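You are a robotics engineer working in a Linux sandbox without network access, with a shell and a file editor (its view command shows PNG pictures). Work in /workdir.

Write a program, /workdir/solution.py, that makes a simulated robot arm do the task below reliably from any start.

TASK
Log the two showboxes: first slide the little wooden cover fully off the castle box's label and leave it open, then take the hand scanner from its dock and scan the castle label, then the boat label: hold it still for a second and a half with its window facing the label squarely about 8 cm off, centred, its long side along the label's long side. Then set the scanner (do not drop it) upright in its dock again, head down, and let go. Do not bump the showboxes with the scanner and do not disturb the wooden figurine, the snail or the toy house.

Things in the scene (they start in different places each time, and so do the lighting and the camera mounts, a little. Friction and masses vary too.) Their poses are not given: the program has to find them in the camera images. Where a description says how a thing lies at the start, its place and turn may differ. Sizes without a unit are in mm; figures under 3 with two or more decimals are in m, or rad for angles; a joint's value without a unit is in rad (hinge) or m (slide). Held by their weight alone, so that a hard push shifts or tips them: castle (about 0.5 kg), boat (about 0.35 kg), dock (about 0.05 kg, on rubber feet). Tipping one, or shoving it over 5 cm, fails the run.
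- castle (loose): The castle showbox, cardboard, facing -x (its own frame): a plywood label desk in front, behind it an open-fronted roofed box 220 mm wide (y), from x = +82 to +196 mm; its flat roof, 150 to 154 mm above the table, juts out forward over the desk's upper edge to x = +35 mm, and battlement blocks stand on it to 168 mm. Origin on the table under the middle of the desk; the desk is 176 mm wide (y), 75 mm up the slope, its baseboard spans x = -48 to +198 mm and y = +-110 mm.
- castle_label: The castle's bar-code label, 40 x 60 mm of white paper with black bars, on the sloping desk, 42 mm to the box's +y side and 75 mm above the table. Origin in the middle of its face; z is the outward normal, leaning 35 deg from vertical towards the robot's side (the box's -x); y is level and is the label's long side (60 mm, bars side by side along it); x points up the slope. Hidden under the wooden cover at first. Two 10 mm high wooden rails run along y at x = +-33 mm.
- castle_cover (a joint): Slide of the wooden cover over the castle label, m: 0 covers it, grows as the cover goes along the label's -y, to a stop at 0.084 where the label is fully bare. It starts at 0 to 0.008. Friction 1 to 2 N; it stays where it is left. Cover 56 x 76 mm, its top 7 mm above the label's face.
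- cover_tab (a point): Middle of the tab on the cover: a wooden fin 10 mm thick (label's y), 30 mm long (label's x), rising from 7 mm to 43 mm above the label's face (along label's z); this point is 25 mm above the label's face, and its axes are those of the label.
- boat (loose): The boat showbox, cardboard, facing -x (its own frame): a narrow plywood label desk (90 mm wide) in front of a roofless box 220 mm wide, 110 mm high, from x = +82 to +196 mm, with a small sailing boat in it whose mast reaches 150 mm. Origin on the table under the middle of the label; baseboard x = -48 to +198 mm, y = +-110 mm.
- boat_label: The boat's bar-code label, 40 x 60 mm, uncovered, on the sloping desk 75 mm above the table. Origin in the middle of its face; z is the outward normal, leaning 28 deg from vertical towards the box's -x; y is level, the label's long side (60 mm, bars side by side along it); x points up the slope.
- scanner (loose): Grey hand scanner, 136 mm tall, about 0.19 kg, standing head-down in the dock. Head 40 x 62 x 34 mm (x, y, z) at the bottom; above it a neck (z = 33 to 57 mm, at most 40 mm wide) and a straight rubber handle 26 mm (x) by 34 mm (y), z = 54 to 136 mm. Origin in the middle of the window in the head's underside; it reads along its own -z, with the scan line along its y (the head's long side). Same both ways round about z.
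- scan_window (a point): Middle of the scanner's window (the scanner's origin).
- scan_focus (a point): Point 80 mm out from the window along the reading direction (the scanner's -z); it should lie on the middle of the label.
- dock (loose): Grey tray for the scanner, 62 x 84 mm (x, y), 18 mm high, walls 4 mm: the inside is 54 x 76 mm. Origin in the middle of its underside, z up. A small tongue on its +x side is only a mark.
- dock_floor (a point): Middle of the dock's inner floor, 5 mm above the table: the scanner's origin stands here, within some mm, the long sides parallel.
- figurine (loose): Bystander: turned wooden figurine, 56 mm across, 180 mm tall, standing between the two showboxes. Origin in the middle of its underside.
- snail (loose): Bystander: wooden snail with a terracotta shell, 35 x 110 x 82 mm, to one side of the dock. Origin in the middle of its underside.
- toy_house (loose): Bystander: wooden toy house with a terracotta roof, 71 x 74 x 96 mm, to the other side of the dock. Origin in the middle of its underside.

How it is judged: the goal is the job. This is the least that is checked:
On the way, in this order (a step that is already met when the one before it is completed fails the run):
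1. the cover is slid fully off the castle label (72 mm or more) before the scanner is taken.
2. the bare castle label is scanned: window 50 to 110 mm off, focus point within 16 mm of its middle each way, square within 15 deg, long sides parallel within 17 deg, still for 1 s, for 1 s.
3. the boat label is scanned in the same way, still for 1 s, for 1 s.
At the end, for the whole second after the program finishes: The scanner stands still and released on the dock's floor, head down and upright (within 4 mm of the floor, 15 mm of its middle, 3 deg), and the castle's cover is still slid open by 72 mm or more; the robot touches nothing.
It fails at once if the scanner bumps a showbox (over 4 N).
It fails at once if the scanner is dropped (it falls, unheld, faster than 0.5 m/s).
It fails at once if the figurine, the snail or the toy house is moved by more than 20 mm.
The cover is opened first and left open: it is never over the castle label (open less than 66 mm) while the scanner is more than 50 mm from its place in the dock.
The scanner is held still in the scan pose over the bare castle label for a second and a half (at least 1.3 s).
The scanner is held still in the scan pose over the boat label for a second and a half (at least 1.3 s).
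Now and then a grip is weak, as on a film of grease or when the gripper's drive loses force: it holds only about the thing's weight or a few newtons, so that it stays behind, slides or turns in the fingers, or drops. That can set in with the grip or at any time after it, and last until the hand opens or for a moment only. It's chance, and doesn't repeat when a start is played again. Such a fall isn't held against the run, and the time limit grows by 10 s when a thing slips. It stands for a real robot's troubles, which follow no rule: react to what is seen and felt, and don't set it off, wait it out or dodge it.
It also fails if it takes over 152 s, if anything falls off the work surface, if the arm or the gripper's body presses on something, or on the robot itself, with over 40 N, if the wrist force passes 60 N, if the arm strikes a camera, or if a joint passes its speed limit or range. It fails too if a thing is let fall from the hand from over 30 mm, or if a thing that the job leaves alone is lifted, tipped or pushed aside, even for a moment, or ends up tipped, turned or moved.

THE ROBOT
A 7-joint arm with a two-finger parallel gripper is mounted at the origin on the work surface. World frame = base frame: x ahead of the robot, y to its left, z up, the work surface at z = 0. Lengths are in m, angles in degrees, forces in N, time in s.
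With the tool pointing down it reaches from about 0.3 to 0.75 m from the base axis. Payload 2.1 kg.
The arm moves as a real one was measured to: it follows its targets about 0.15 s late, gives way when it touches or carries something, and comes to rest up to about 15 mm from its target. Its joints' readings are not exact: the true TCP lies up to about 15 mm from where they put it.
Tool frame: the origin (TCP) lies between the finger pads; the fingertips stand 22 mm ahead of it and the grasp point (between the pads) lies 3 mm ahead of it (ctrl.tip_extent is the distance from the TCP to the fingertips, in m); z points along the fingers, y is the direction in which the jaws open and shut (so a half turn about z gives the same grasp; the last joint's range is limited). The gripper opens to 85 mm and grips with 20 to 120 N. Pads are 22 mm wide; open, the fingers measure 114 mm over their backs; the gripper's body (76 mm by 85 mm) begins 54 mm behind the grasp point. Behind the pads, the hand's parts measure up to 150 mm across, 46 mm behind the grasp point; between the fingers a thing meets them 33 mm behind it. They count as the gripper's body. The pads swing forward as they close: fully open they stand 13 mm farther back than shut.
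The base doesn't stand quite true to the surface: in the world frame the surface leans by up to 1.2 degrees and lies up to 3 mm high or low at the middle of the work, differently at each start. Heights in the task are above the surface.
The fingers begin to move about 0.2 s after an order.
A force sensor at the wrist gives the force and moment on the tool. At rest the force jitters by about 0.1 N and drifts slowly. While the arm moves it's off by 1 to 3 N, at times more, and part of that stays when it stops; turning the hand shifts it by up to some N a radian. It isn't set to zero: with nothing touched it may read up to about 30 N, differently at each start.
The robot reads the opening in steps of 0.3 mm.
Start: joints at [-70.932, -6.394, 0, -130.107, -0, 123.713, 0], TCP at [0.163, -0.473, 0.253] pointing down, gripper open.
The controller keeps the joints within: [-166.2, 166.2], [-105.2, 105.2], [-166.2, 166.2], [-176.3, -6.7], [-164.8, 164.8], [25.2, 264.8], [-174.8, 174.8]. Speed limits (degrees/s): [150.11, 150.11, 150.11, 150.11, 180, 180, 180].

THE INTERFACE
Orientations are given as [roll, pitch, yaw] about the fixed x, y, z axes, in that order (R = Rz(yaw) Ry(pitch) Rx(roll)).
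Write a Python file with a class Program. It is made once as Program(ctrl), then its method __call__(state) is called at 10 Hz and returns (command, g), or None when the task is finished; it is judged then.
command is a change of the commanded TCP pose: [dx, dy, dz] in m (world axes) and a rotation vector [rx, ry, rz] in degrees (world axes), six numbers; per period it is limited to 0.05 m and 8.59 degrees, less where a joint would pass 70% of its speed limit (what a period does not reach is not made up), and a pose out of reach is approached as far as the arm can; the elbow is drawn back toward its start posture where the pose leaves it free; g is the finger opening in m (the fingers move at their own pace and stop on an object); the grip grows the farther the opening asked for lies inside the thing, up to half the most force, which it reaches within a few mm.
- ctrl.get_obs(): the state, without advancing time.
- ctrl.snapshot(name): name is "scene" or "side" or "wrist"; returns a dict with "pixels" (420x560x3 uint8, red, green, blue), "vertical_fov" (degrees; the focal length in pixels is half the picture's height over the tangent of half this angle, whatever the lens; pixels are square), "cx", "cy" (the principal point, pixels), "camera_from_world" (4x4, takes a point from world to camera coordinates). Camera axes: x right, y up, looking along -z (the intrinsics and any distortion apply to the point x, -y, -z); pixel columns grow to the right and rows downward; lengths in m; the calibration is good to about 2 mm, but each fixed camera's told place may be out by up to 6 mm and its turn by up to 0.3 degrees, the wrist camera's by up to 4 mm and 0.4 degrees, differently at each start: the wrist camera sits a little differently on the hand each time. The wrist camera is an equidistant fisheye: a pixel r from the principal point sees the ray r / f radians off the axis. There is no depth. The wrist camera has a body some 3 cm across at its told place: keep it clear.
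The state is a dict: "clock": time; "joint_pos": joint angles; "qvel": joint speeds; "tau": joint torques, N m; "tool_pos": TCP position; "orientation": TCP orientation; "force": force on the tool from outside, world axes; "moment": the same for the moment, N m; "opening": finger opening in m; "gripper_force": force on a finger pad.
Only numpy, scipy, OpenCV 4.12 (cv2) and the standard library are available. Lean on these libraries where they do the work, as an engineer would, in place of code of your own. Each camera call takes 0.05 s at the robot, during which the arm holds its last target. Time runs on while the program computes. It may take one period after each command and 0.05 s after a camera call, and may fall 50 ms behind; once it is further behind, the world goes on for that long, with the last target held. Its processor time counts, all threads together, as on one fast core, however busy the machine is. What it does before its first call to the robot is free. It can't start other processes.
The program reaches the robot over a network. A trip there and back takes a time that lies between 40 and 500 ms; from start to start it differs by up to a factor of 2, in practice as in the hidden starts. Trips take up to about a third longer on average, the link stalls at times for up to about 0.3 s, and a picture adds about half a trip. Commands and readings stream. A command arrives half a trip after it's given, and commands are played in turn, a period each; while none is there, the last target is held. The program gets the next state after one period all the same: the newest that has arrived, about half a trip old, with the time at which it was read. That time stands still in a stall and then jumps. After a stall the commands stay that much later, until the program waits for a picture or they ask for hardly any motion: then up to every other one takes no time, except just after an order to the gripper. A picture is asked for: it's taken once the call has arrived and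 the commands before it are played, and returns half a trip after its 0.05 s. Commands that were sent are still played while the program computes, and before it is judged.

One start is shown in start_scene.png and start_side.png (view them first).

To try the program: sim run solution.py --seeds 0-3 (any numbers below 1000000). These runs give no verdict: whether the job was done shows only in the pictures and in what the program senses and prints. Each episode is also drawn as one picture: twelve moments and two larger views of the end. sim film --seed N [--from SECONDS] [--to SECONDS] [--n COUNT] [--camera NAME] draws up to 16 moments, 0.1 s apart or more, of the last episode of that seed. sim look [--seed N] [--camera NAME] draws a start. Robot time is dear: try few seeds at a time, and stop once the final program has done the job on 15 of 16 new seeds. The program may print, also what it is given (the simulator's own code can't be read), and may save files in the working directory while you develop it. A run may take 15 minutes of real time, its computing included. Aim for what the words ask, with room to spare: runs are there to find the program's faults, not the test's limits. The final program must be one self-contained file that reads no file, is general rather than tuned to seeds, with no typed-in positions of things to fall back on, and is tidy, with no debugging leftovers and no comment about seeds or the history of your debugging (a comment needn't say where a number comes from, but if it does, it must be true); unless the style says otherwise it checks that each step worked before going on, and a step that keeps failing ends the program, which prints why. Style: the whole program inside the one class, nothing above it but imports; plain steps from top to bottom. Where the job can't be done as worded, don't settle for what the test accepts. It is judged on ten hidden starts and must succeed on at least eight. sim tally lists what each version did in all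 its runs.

View /workdir/start_scene.png

View /workdir/start_side.png

```bash
cd /workdir; ls -la; sim --help; sim run --help; sim look --help; sim film --help; nproc; python3 -c "import cv2,scipy,numpy;print(cv2.__version__,scipy.__version__,numpy.__version__)"
```

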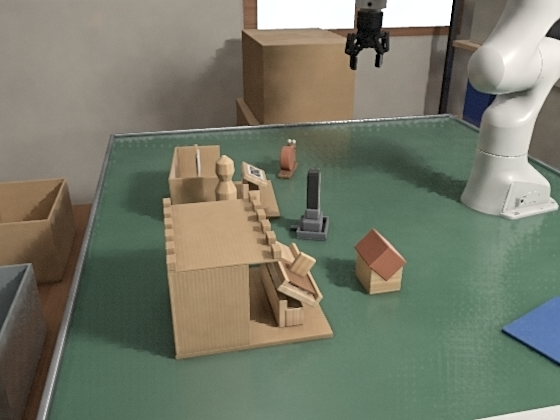

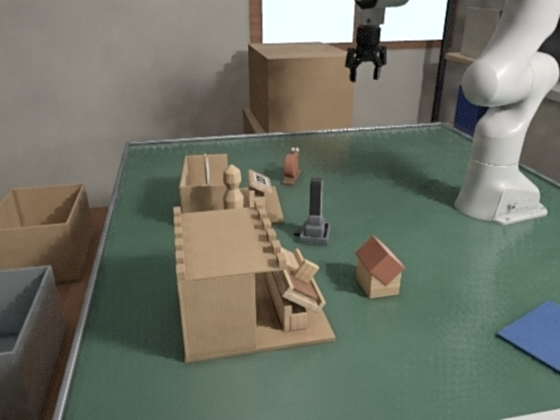

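```text
total 588
drwxr-xr-x  3 agent agent   4096 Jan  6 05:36 .
drwxr-xr-x 23 root  root    4096 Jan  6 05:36 ..
drwxr-xr-x  2 agent agent   4096 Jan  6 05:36 pics
-rw-r--r--  1 agent agent 295452 Jan  1  1970 start_scene.png
-rw-r--r--  1 agent agent 289582 Jan  1  1970 start_side.png
usage: sim [-h] {run,look,film,tally} ...

positional arguments:
  {run,look,film,tally}

options:
  -h, --help            show this help message and exit
usage: sim run [-h] [--seeds SEEDS] [--film] program

positional arguments:
  program

options:
  -h, --help     show this help message and exit
  --seeds SEEDS
  --film
usage: sim look [-h] [--seed SEED] [--camera CAMERA]

options:
  -h, --help       show this help message and exit
  --seed SEED
  --camera CAMERA
usage: sim film [-h] [--seed SEED] [--from START] [--to STOP] [--n N]
                [--camera CAMERA]

options:
  -h, --help       show this help message and exit
  --seed SEED
  --from START
  --to STOP
  --n N
  --camera CAMERA
4
4.12.0 1.16.1 2.3.5
```

```bash
cd /workdir; sim tally; for s in 1 2 3; do sim look --seed $s; done; sim look --seed 1 --camera wrist; ls -la pics
```

```text
no runs yet
picture: /workdir/pics/look_1.png
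picture: /workdir/pics/look_2.png
picture: /workdir/pics/look_3.png
picture: /workdir/pics/look_4.png
total 1172
drwxr-xr-x 2 agent agent   4096 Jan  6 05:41 .
drwxr-xr-x 3 agent agent   4096 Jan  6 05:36 ..
-rw-r--r-- 1 agent agent 287295 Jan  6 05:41 look_1.png
-rw-r--r-- 1 agent agent 282047 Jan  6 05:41 look_2.png
-rw-r--r-- 1 agent agent 282057 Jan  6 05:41 look_3.png
-rw-r--r-- 1 agent agent 332117 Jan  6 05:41 look_4.png
```

```bash
cd /workdir; python3 -c "
import cv2,numpy as np
a=[cv2.imread(f'pics/look_{i}.png') for i in (1,2,3,4)]
print([x.shape for x in a])
cv2.imwrite('m.png',np.vstack([np.hstack(a[:2]),np.hstack(a[2:])]))"
```

View /workdir/m.png

```text
[(420, 560, 3), (420, 560, 3), (420, 560, 3), (420, 560, 3)]
```

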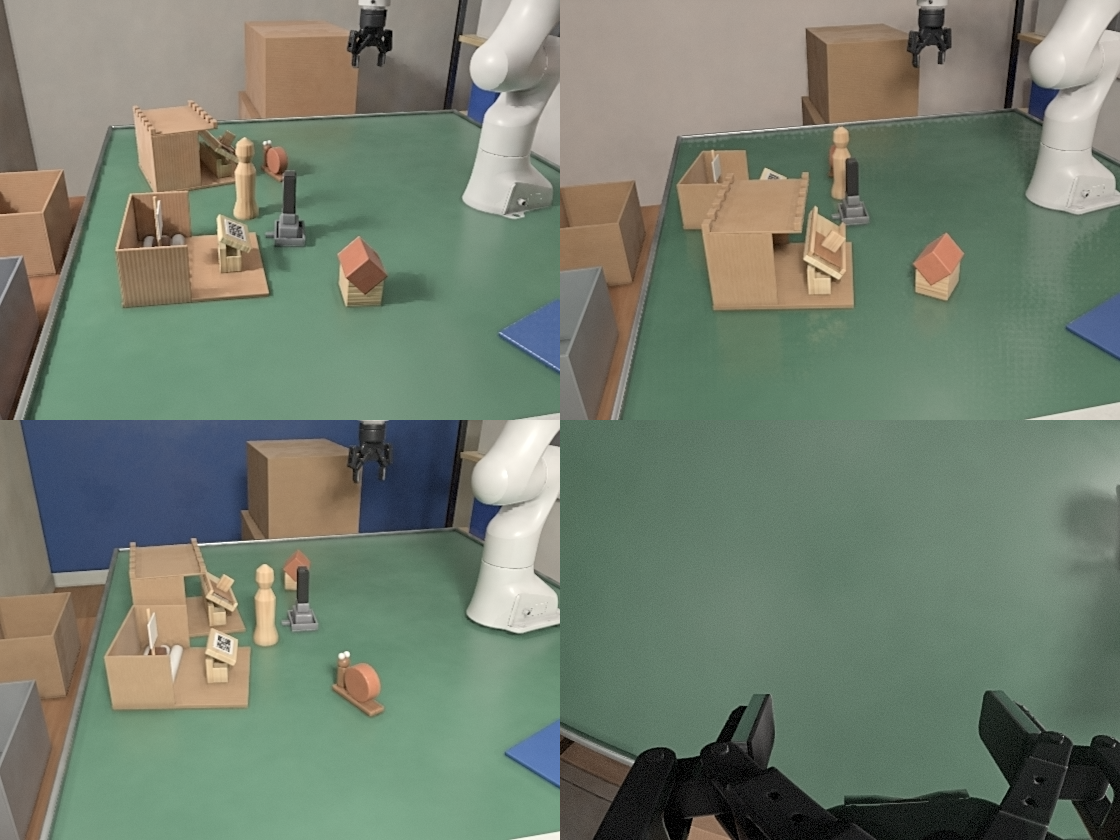

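```bash
cd /workdir; mkdir -p data; cat > ex0.py <<'E'
import numpy as np, pickle
from scipy.spatial.transform import Rotation as Rot
np.set_printoptions(precision=4,suppress=True)
class Program:
    def __init__(s,c):
        s.c=c
    def __call__(s,st):
        print(st, s.c.tip_extent, [a for a in dir(s.c) if not a.startswith('_')])
        T=np.eye(4);T[:3,:3]=Rot.from_euler('xyz',st['orientation'],degrees=True).as_matrix();T[:3,3]=st['tool_pos']
        print(T)
        for n in ('scene','side','wrist'):
            p=s.c.snapshot(n); print(n,{k:v for k,v in p.items() if k not in('pixels','camera_from_world')}); W=np.linalg.inv(p['camera_from_world']);print(W, s.c.get_obs()['clock'])
        print(np.linalg.inv(T)@W)
        return None
E
sim run ex0.py --seeds 1
```

```text
seed 1: ran (3.43 s)
  peaks (forces smoothed over 0.04 s; joint_speed as a share of its limit): {'wrist_N': 0.08, 'joint_speed': 0.0}
  printed:
    {'clock': 0.0, 'joint_pos': array([ -70.9322,   -6.0729,    0.    , -130.0663,    0.    ,  123.722 ,
             -0.0001]), 'qvel': array([-0.0483,  0.0029,  0.062 ,  0.0637,  0.0438,  0.0314, -0.0012]), 'tau': array([  0.3972, -27.964 ,   0.4041,  23.6711,   0.7139,   2.5957,
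            -0.0449]), 'tool_pos': array([ 0.1633, -0.4725,  0.2508]), 'orientation': array([-180.    ,    0.2715,  -70.9321]), 'force': array([ 0.6921, -4.6829, -2.0891]), 'moment': array([ 0.0127, -0.0105,  0.0108]), 'gripper_force': 0.0, 'opening': 0.085428} 0.022 ['PlanningError', 'get_obs', 'snapshot', 'tip_extent']
    [[ 0.3267 -0.9451 -0.0015  0.1633]
     [-0.9451 -0.3267  0.0045 -0.4725]
     [-0.0047 -0.     -1.      0.2508]
     [ 0.      0.      0.      1.    ]]
    scene {'vertical_fov': 43.226981753443376, 'cx': 275.13232443512806, 'cy': 207.77525553396538}
    [[-0.9825 -0.0609  0.1763  0.7364]
     [ 0.1852 -0.4289  0.8841  1.0325]
     [ 0.0218  0.9013  0.4327  0.5243]
     [ 0.      0.      0.      1.    ]] 0.4833
    side {'vertical_fov': 46.71819721010412, 'cx': 275.5283299658411, 'cy': 207.38031866705686}
    [[-0.9795 -0.0884  0.1808  0.754 ]
     [ 0.2013 -0.4116  0.8888  1.037 ]
     [-0.0042  0.907   0.421   0.5311]
     [ 0.      0.      0.      1.    ]] 1.2083
    wrist {'vertical_fov': 59.43715922976374, 'cx': 278.13932282130617, 'cy': 210.88385226566513}
    [[ 0.945  -0.3152 -0.0872  0.1226]
     [ 0.327   0.9096  0.2561 -0.4132]
     [-0.0014 -0.2705  0.9627  0.3726]
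     [ 0.      0.      0.      1.    ]] 1.8667
    [[-0.0004 -0.9614 -0.2751 -0.0699]
     [-1.      0.0008 -0.0013  0.0191]
     [ 0.0015  0.2751 -0.9614 -0.1215]
     [ 0.      0.      0.      1.    ]]
1 run
```

```bash
cd /workdir; for s in 4 5 6 7 8 9 10 11 12 13 14 15; do sim look --seed $s; done >/dev/null; python3 -c "
import cv2,numpy as np
a=[cv2.imread(f'pics/look_{i}.png')[80:380,60:500] for i in range(5,17)]
cv2.imwrite('m.png',np.vstack([np.hstack(a[i*4:i*4+4]) for i in range(3)]))
W=np.array([[-0.9825,-0.0609,0.1763,0.7364],[0.1852,-0.4289,0.8841,1.0325],[0.0218,0.9013,0.4327,0.5243]])
f=210/np.tan(np.radians(43.227/2))
for u,v,z in [(290,238,.01),(235,231,.075),(222,146,.075),(245,215,0),(362,298,0),(277,176,0)]:
  d=W[:,:3]@[(u-275.1)/f,-(v-207.8)/f,-1];print(W[:,3]+d*(z-W[2,3])/d[2])
"
```

View /workdir/m.png

```text
[0.52315537 0.12350205 0.01      ]
[0.64223199 0.19863182 0.075     ]
[ 0.62063806 -0.26536647  0.075     ]
[ 0.59576868 -0.01190325  0.        ]
[0.44205867 0.32976902 0.        ]
[ 0.48228039 -0.22672682  0.        ]
```

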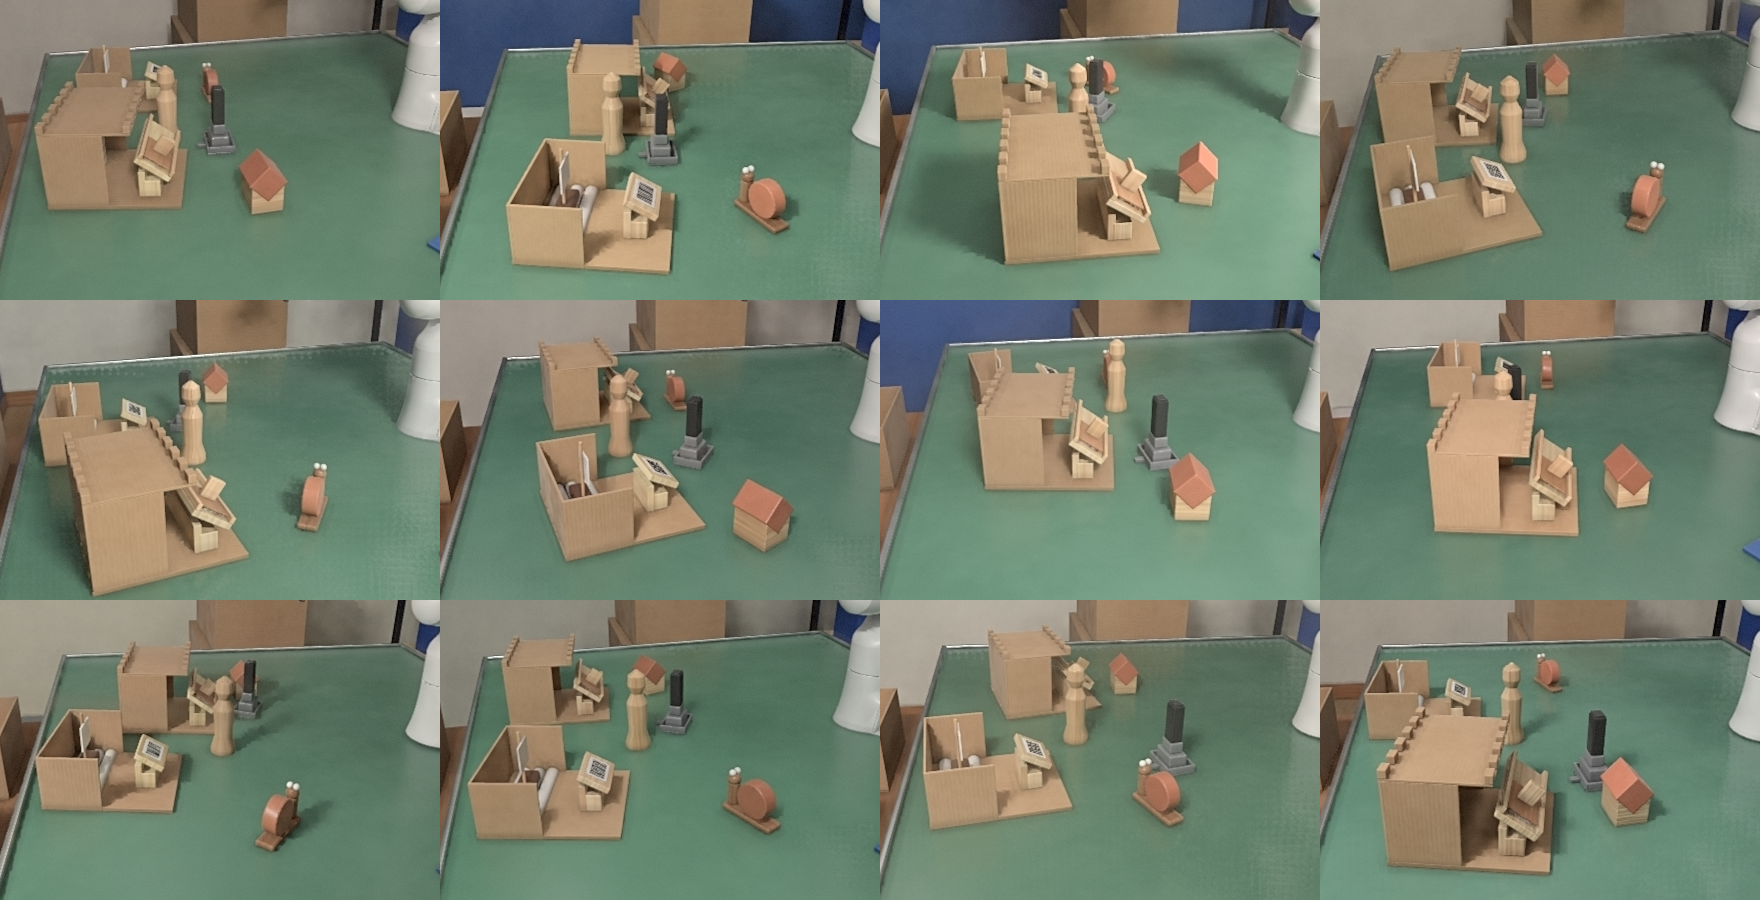

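```bash
cd /workdir; cat > ex1.py <<'E'
import numpy as np, pickle, time
from scipy.spatial.transform import Rotation as Rot
np.set_printoptions(precision=4,suppress=True)
def Rt(yaw,tilt): return Rot.from_euler('ZYX',[yaw,-tilt,180],degrees=True)
class Program:
    def __init__(s,c):
        s.c=c; s.gen=None; s.g=.085; s.pics=[]; s.log=[]
    def __call__(s,st):
        s.st=st
        if s.gen is None:
            s.p=np.array(st['tool_pos']); s.R=Rot.from_euler('xyz',st['orientation'],degrees=True); s.gen=s.run()
        s.log.append((dict(st),s.p.copy(),s.R.as_rotvec()))
        return next(s.gen,None)
    def move(s,p,R,v=.25,w=50):
        p0,R0=s.p.copy(),s.R; rv=(R*R0.inv()).as_rotvec()
        n=int(max(np.linalg.norm(p-p0)/v,np.degrees(np.linalg.norm(rv))/w)*15)+2
        for i in range(1,n+1):
            t=i/n;t=t*t*(3-2*t)
            q=p0+(p-p0)*t;Q=Rot.from_rotvec(rv*t)*R0
            c=np.r_[q-s.p,(Q*s.R.inv()).as_rotvec(degrees=True)];s.p,s.R=q,Q
            yield c,s.g
    def wait(s,n):
        for i in range(n): yield np.zeros(6),s.g
    def snap(s,n='wrist'):
        p=s.c.snapshot(n);p['st']=s.c.get_obs();p['name']=n;s.pics.append(p)
        print(p['st']['clock'],p['st']['tool_pos']-s.p,(Rot.from_euler('xyz',p['st']['orientation'],degrees=True)*s.R.inv()).as_rotvec(degrees=True),p['st']['joint_pos'].round(0))
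    def run(s):
        s.snap('scene');s.snap('side')
        for p,R in [((.25,-.35,.38),Rt(-20,10)),((.42,-.22,.30),Rt(0,15)),((.40,0,.42),Rt(0,15)),((.42,.22,.30),Rt(0,15))]:
            yield from s.move(np.array(p),R)
            if p[0]>.3:
                yield from s.wait(8); s.snap()
        s.g=0
        yield from s.move(np.array([.5,.22,.24]),Rt(0,25)); yield from s.wait(8); s.snap()
        pickle.dump((s.pics,s.log),open('data/ex1_%d.pkl'%int(s.pics[0]['cx']*1000),'wb'))
        print(int(s.pics[0]['cx']*1000))
E
sim run ex1.py --seeds 1-4; ls data
```

```text
seed 1: ran (16.37 s)
  peaks (forces smoothed over 0.04 s; joint_speed as a share of its limit): {'wrist_N': 1.04, 'joint_speed': 0.23}
  printed:
    0.4833 [ 0. -0.  0.] [-0.      0.0001  0.0001] [ -71.   -6.    0. -130.   -0.  124.   -0.]
    1.2083 [-0. -0.  0.] [-0.0004  0.     -0.0001] [ -71.   -6.   -0. -130.   -0.  124.    0.]
    5.95 [-0.0023  0.0013  0.    ] [ 0.8078  0.6698 -0.4784] [ -36.  -22.    5. -142.   13.  132.  -38.]
    9.2 [0.0029 0.0001 0.0001] [-0.0297 -1.1949  0.9543] [ -13.  -42.   10. -140.    9.  115.   -8.]
    12.5 [-0.004  -0.0021 -0.0006] [-0.3059  0.4974  0.8735] [   9.  -24.   20. -143.    1.  133.   27.]
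    14.8167 [-0.0023 -0.0011 -0.0018] [-0.4009  0.587   0.7812] [   8.   -9.   17. -143.  -19.  156.   41.]
    275132
seed 2: ran (16.06 s)
  peaks (forces smoothed over 0.04 s; joint_speed as a share of its limit): {'wrist_N': 1.02, 'joint_speed': 0.22}
  printed:
    0.4583 [-0.  0. -0.] [ 0.0005 -0.     -0.0005] [ -71.   -6.    0. -130.    0.  124.   -0.]
    1.125 [-0. -0.  0.] [-0.0001 -0.0003 -0.0004] [ -71.   -6.    0. -130.    0.  124.    0.]
    5.8333 [-0.0024  0.0013  0.0001] [ 0.7978  0.6663 -0.4791] [ -36.  -22.    5. -142.   13.  132.  -38.]
    9.0333 [0.0029 0.0001 0.0002] [-0.0322 -1.1968  0.9534] [ -13.  -42.   10. -140.    9.  115.   -8.]
    12.2417 [-0.004  -0.0021 -0.0005] [-0.3067  0.488   0.8702] [   9.  -24.   20. -143.    1.  133.   27.]
    14.55 [-0.0022 -0.001  -0.0018] [-0.3895  0.5809  0.7861] [   8.   -9.   17. -143.  -19.  156.   41.]
    275132
seed 3: ran (17.02 s)
  peaks (forces smoothed over 0.04 s; joint_speed as a share of its limit): {'wrist_N': 1.07, 'joint_speed': 0.24}
  printed:
    0.55 [-0.  0.  0.] [-0.      0.0002  0.0003] [ -71.   -6.    0. -130.    0.  124.   -0.]
    1.3917 [-0. -0. -0.] [0.0001 0.0002 0.0001] [ -71.   -6.   -0. -130.    0.  124.   -0.]
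    6.2833 [-0.0024  0.0013  0.    ] [ 0.8014  0.6622 -0.4726] [ -36.  -22.    5. -142.   13.  132.  -38.]
    9.6833 [0.0029 0.0001 0.0001] [-0.0305 -1.195   0.9561] [ -13.  -42.   10. -140.    9.  115.   -8.]
    13.0417 [-0.004  -0.0021 -0.0005] [-0.3053  0.4935  0.8731] [   9.  -24.   20. -143.    1.  133.   27.]
    15.45 [-0.0023 -0.0011 -0.0018] [-0.4059  0.589   0.7795] [   8.   -9.   17. -143.  -19.  156.   41.]
    275132
seed 4: ran (15.18 s)
  peaks (forces smoothed over 0.04 s; joint_speed as a share of its limit): {'wrist_N': 1.23, 'joint_speed': 0.23}
  printed:
    0.3667 [-0.  0.  0.] [ 0.     -0.0003 -0.0009] [ -71.   -6.   -0. -130.    0.  124.    0.]
    0.9167 [ 0.  0. -0.] [0.     0.0002 0.0001] [ -71.   -6.    0. -130.   -0.  124.   -0.]
    5.5417 [-0.0028  0.0014  0.0009] [ 0.7457  0.6564 -0.4119] [ -36.  -22.    5. -142.   13.  132.  -38.]
    8.5667 [0.0029 0.     0.0002] [-0.0545 -1.2067  0.9422] [ -13.  -42.   10. -140.    9.  115.   -8.]
    11.6083 [-0.004  -0.0022 -0.0005] [-0.3173  0.4826  0.8637] [   9.  -24.   20. -143.    1.  133.   27.]
    13.7167 [-0.0023 -0.0011 -0.0018] [-0.4079  0.5862  0.7776] [   8.   -9.   17. -143.  -19.  156.   41.]
    275132
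seed 1 drawn, picture: /workdir/pics/film_5_1.png
seed 2 drawn, picture: /workdir/pics/film_5_2.png
seed 3 drawn, picture: /workdir/pics/film_5_3.png
seed 4 drawn, picture: /workdir/pics/film_5_4.png
4 run
ex1_275132.pkl
```

```bash
cd /workdir; python3 -c "
import cv2,numpy as np,pickle
P,L=pickle.load(open('data/ex1_275132.pkl','rb'))
a=[cv2.resize(p['pixels'][::-1,::-1,::-1],None,fx=1.6,fy=1.6,interpolation=cv2.INTER_CUBIC) for p in P[2:]]
cv2.imwrite('m.png',np.vstack([np.hstack(a[:2]),np.hstack(a[2:])]))"
```

View /workdir/m.png

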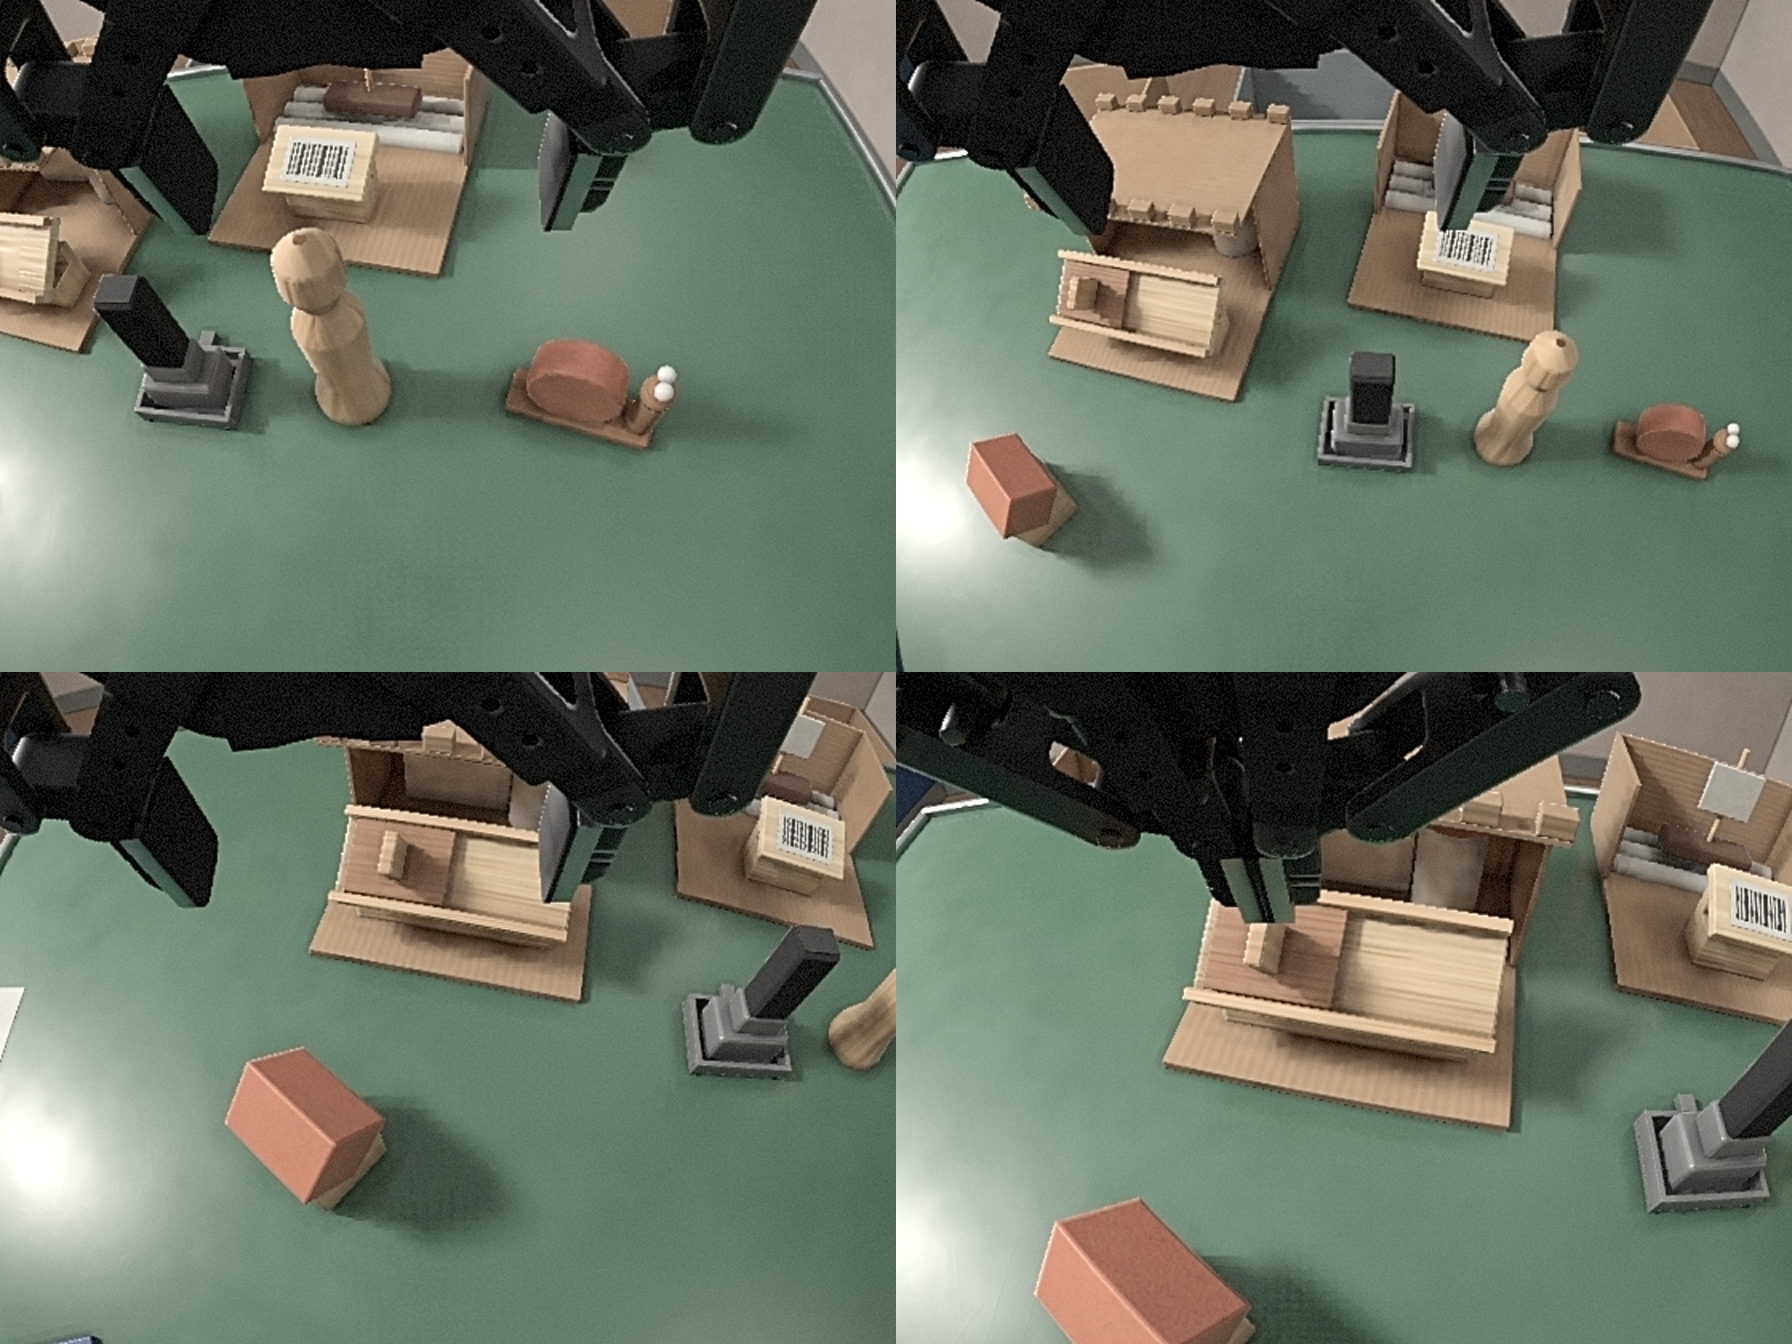

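```bash
cd /workdir; mv data/ex1_275132.pkl data/close4.pkl; python3 - <<'E'
s=open('ex1.py').read()
s=s[:s.index("    def run(s):")]+'''    def run(s):
        key=int(abs(s.st['force'][0])*1e5)
        for p,R in [((.42,-.22,.45),Rt(0,18)),((.52,0,.48),Rt(0,8)),((.42,.22,.45),Rt(0,18))]:
            yield from s.move(np.array(p),R,v=.35,w=60)
            yield from s.wait(4); s.snap()
        pickle.dump((s.pics,s.log),open('data/sv_%d.pkl'%key,'wb'))
        print('key',key)
'''
open('ex2.py','w').write(s)
E
sim run ex2.py --seeds 5-8 > o.txt; cat o.txt | grep -E "seed|key"; grep -E "^seed .*ran|key" o.txt | paste - - | awk '{gsub(":","",$2); system("mv data/sv_"$NF".pkl data/sv"$2".pkl")}'; python3 -c "
import cv2,numpy as np,pickle
cv2.imwrite('m.png',np.vstack([np.hstack([p['pixels'][::-1,::-1,::-1] for p in pickle.load(open(f'data/sv{s}.pkl','rb'))[0]]) for s in range(5,9)]))"
```

View /workdir/m.png

```text
seed 5: ran (9.46 s)
    key 106432
seed 6: ran (9.62 s)
    key 248241
seed 7: ran (8.55 s)
    key 136568
seed 8: ran (9.43 s)
    key 12388
seed 5 drawn, picture: /workdir/pics/film_9_5.png
seed 6 drawn, picture: /workdir/pics/film_9_6.png
seed 7 drawn, picture: /workdir/pics/film_9_7.png
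seed 8 drawn, picture: /workdir/pics/film_9_8.png
```

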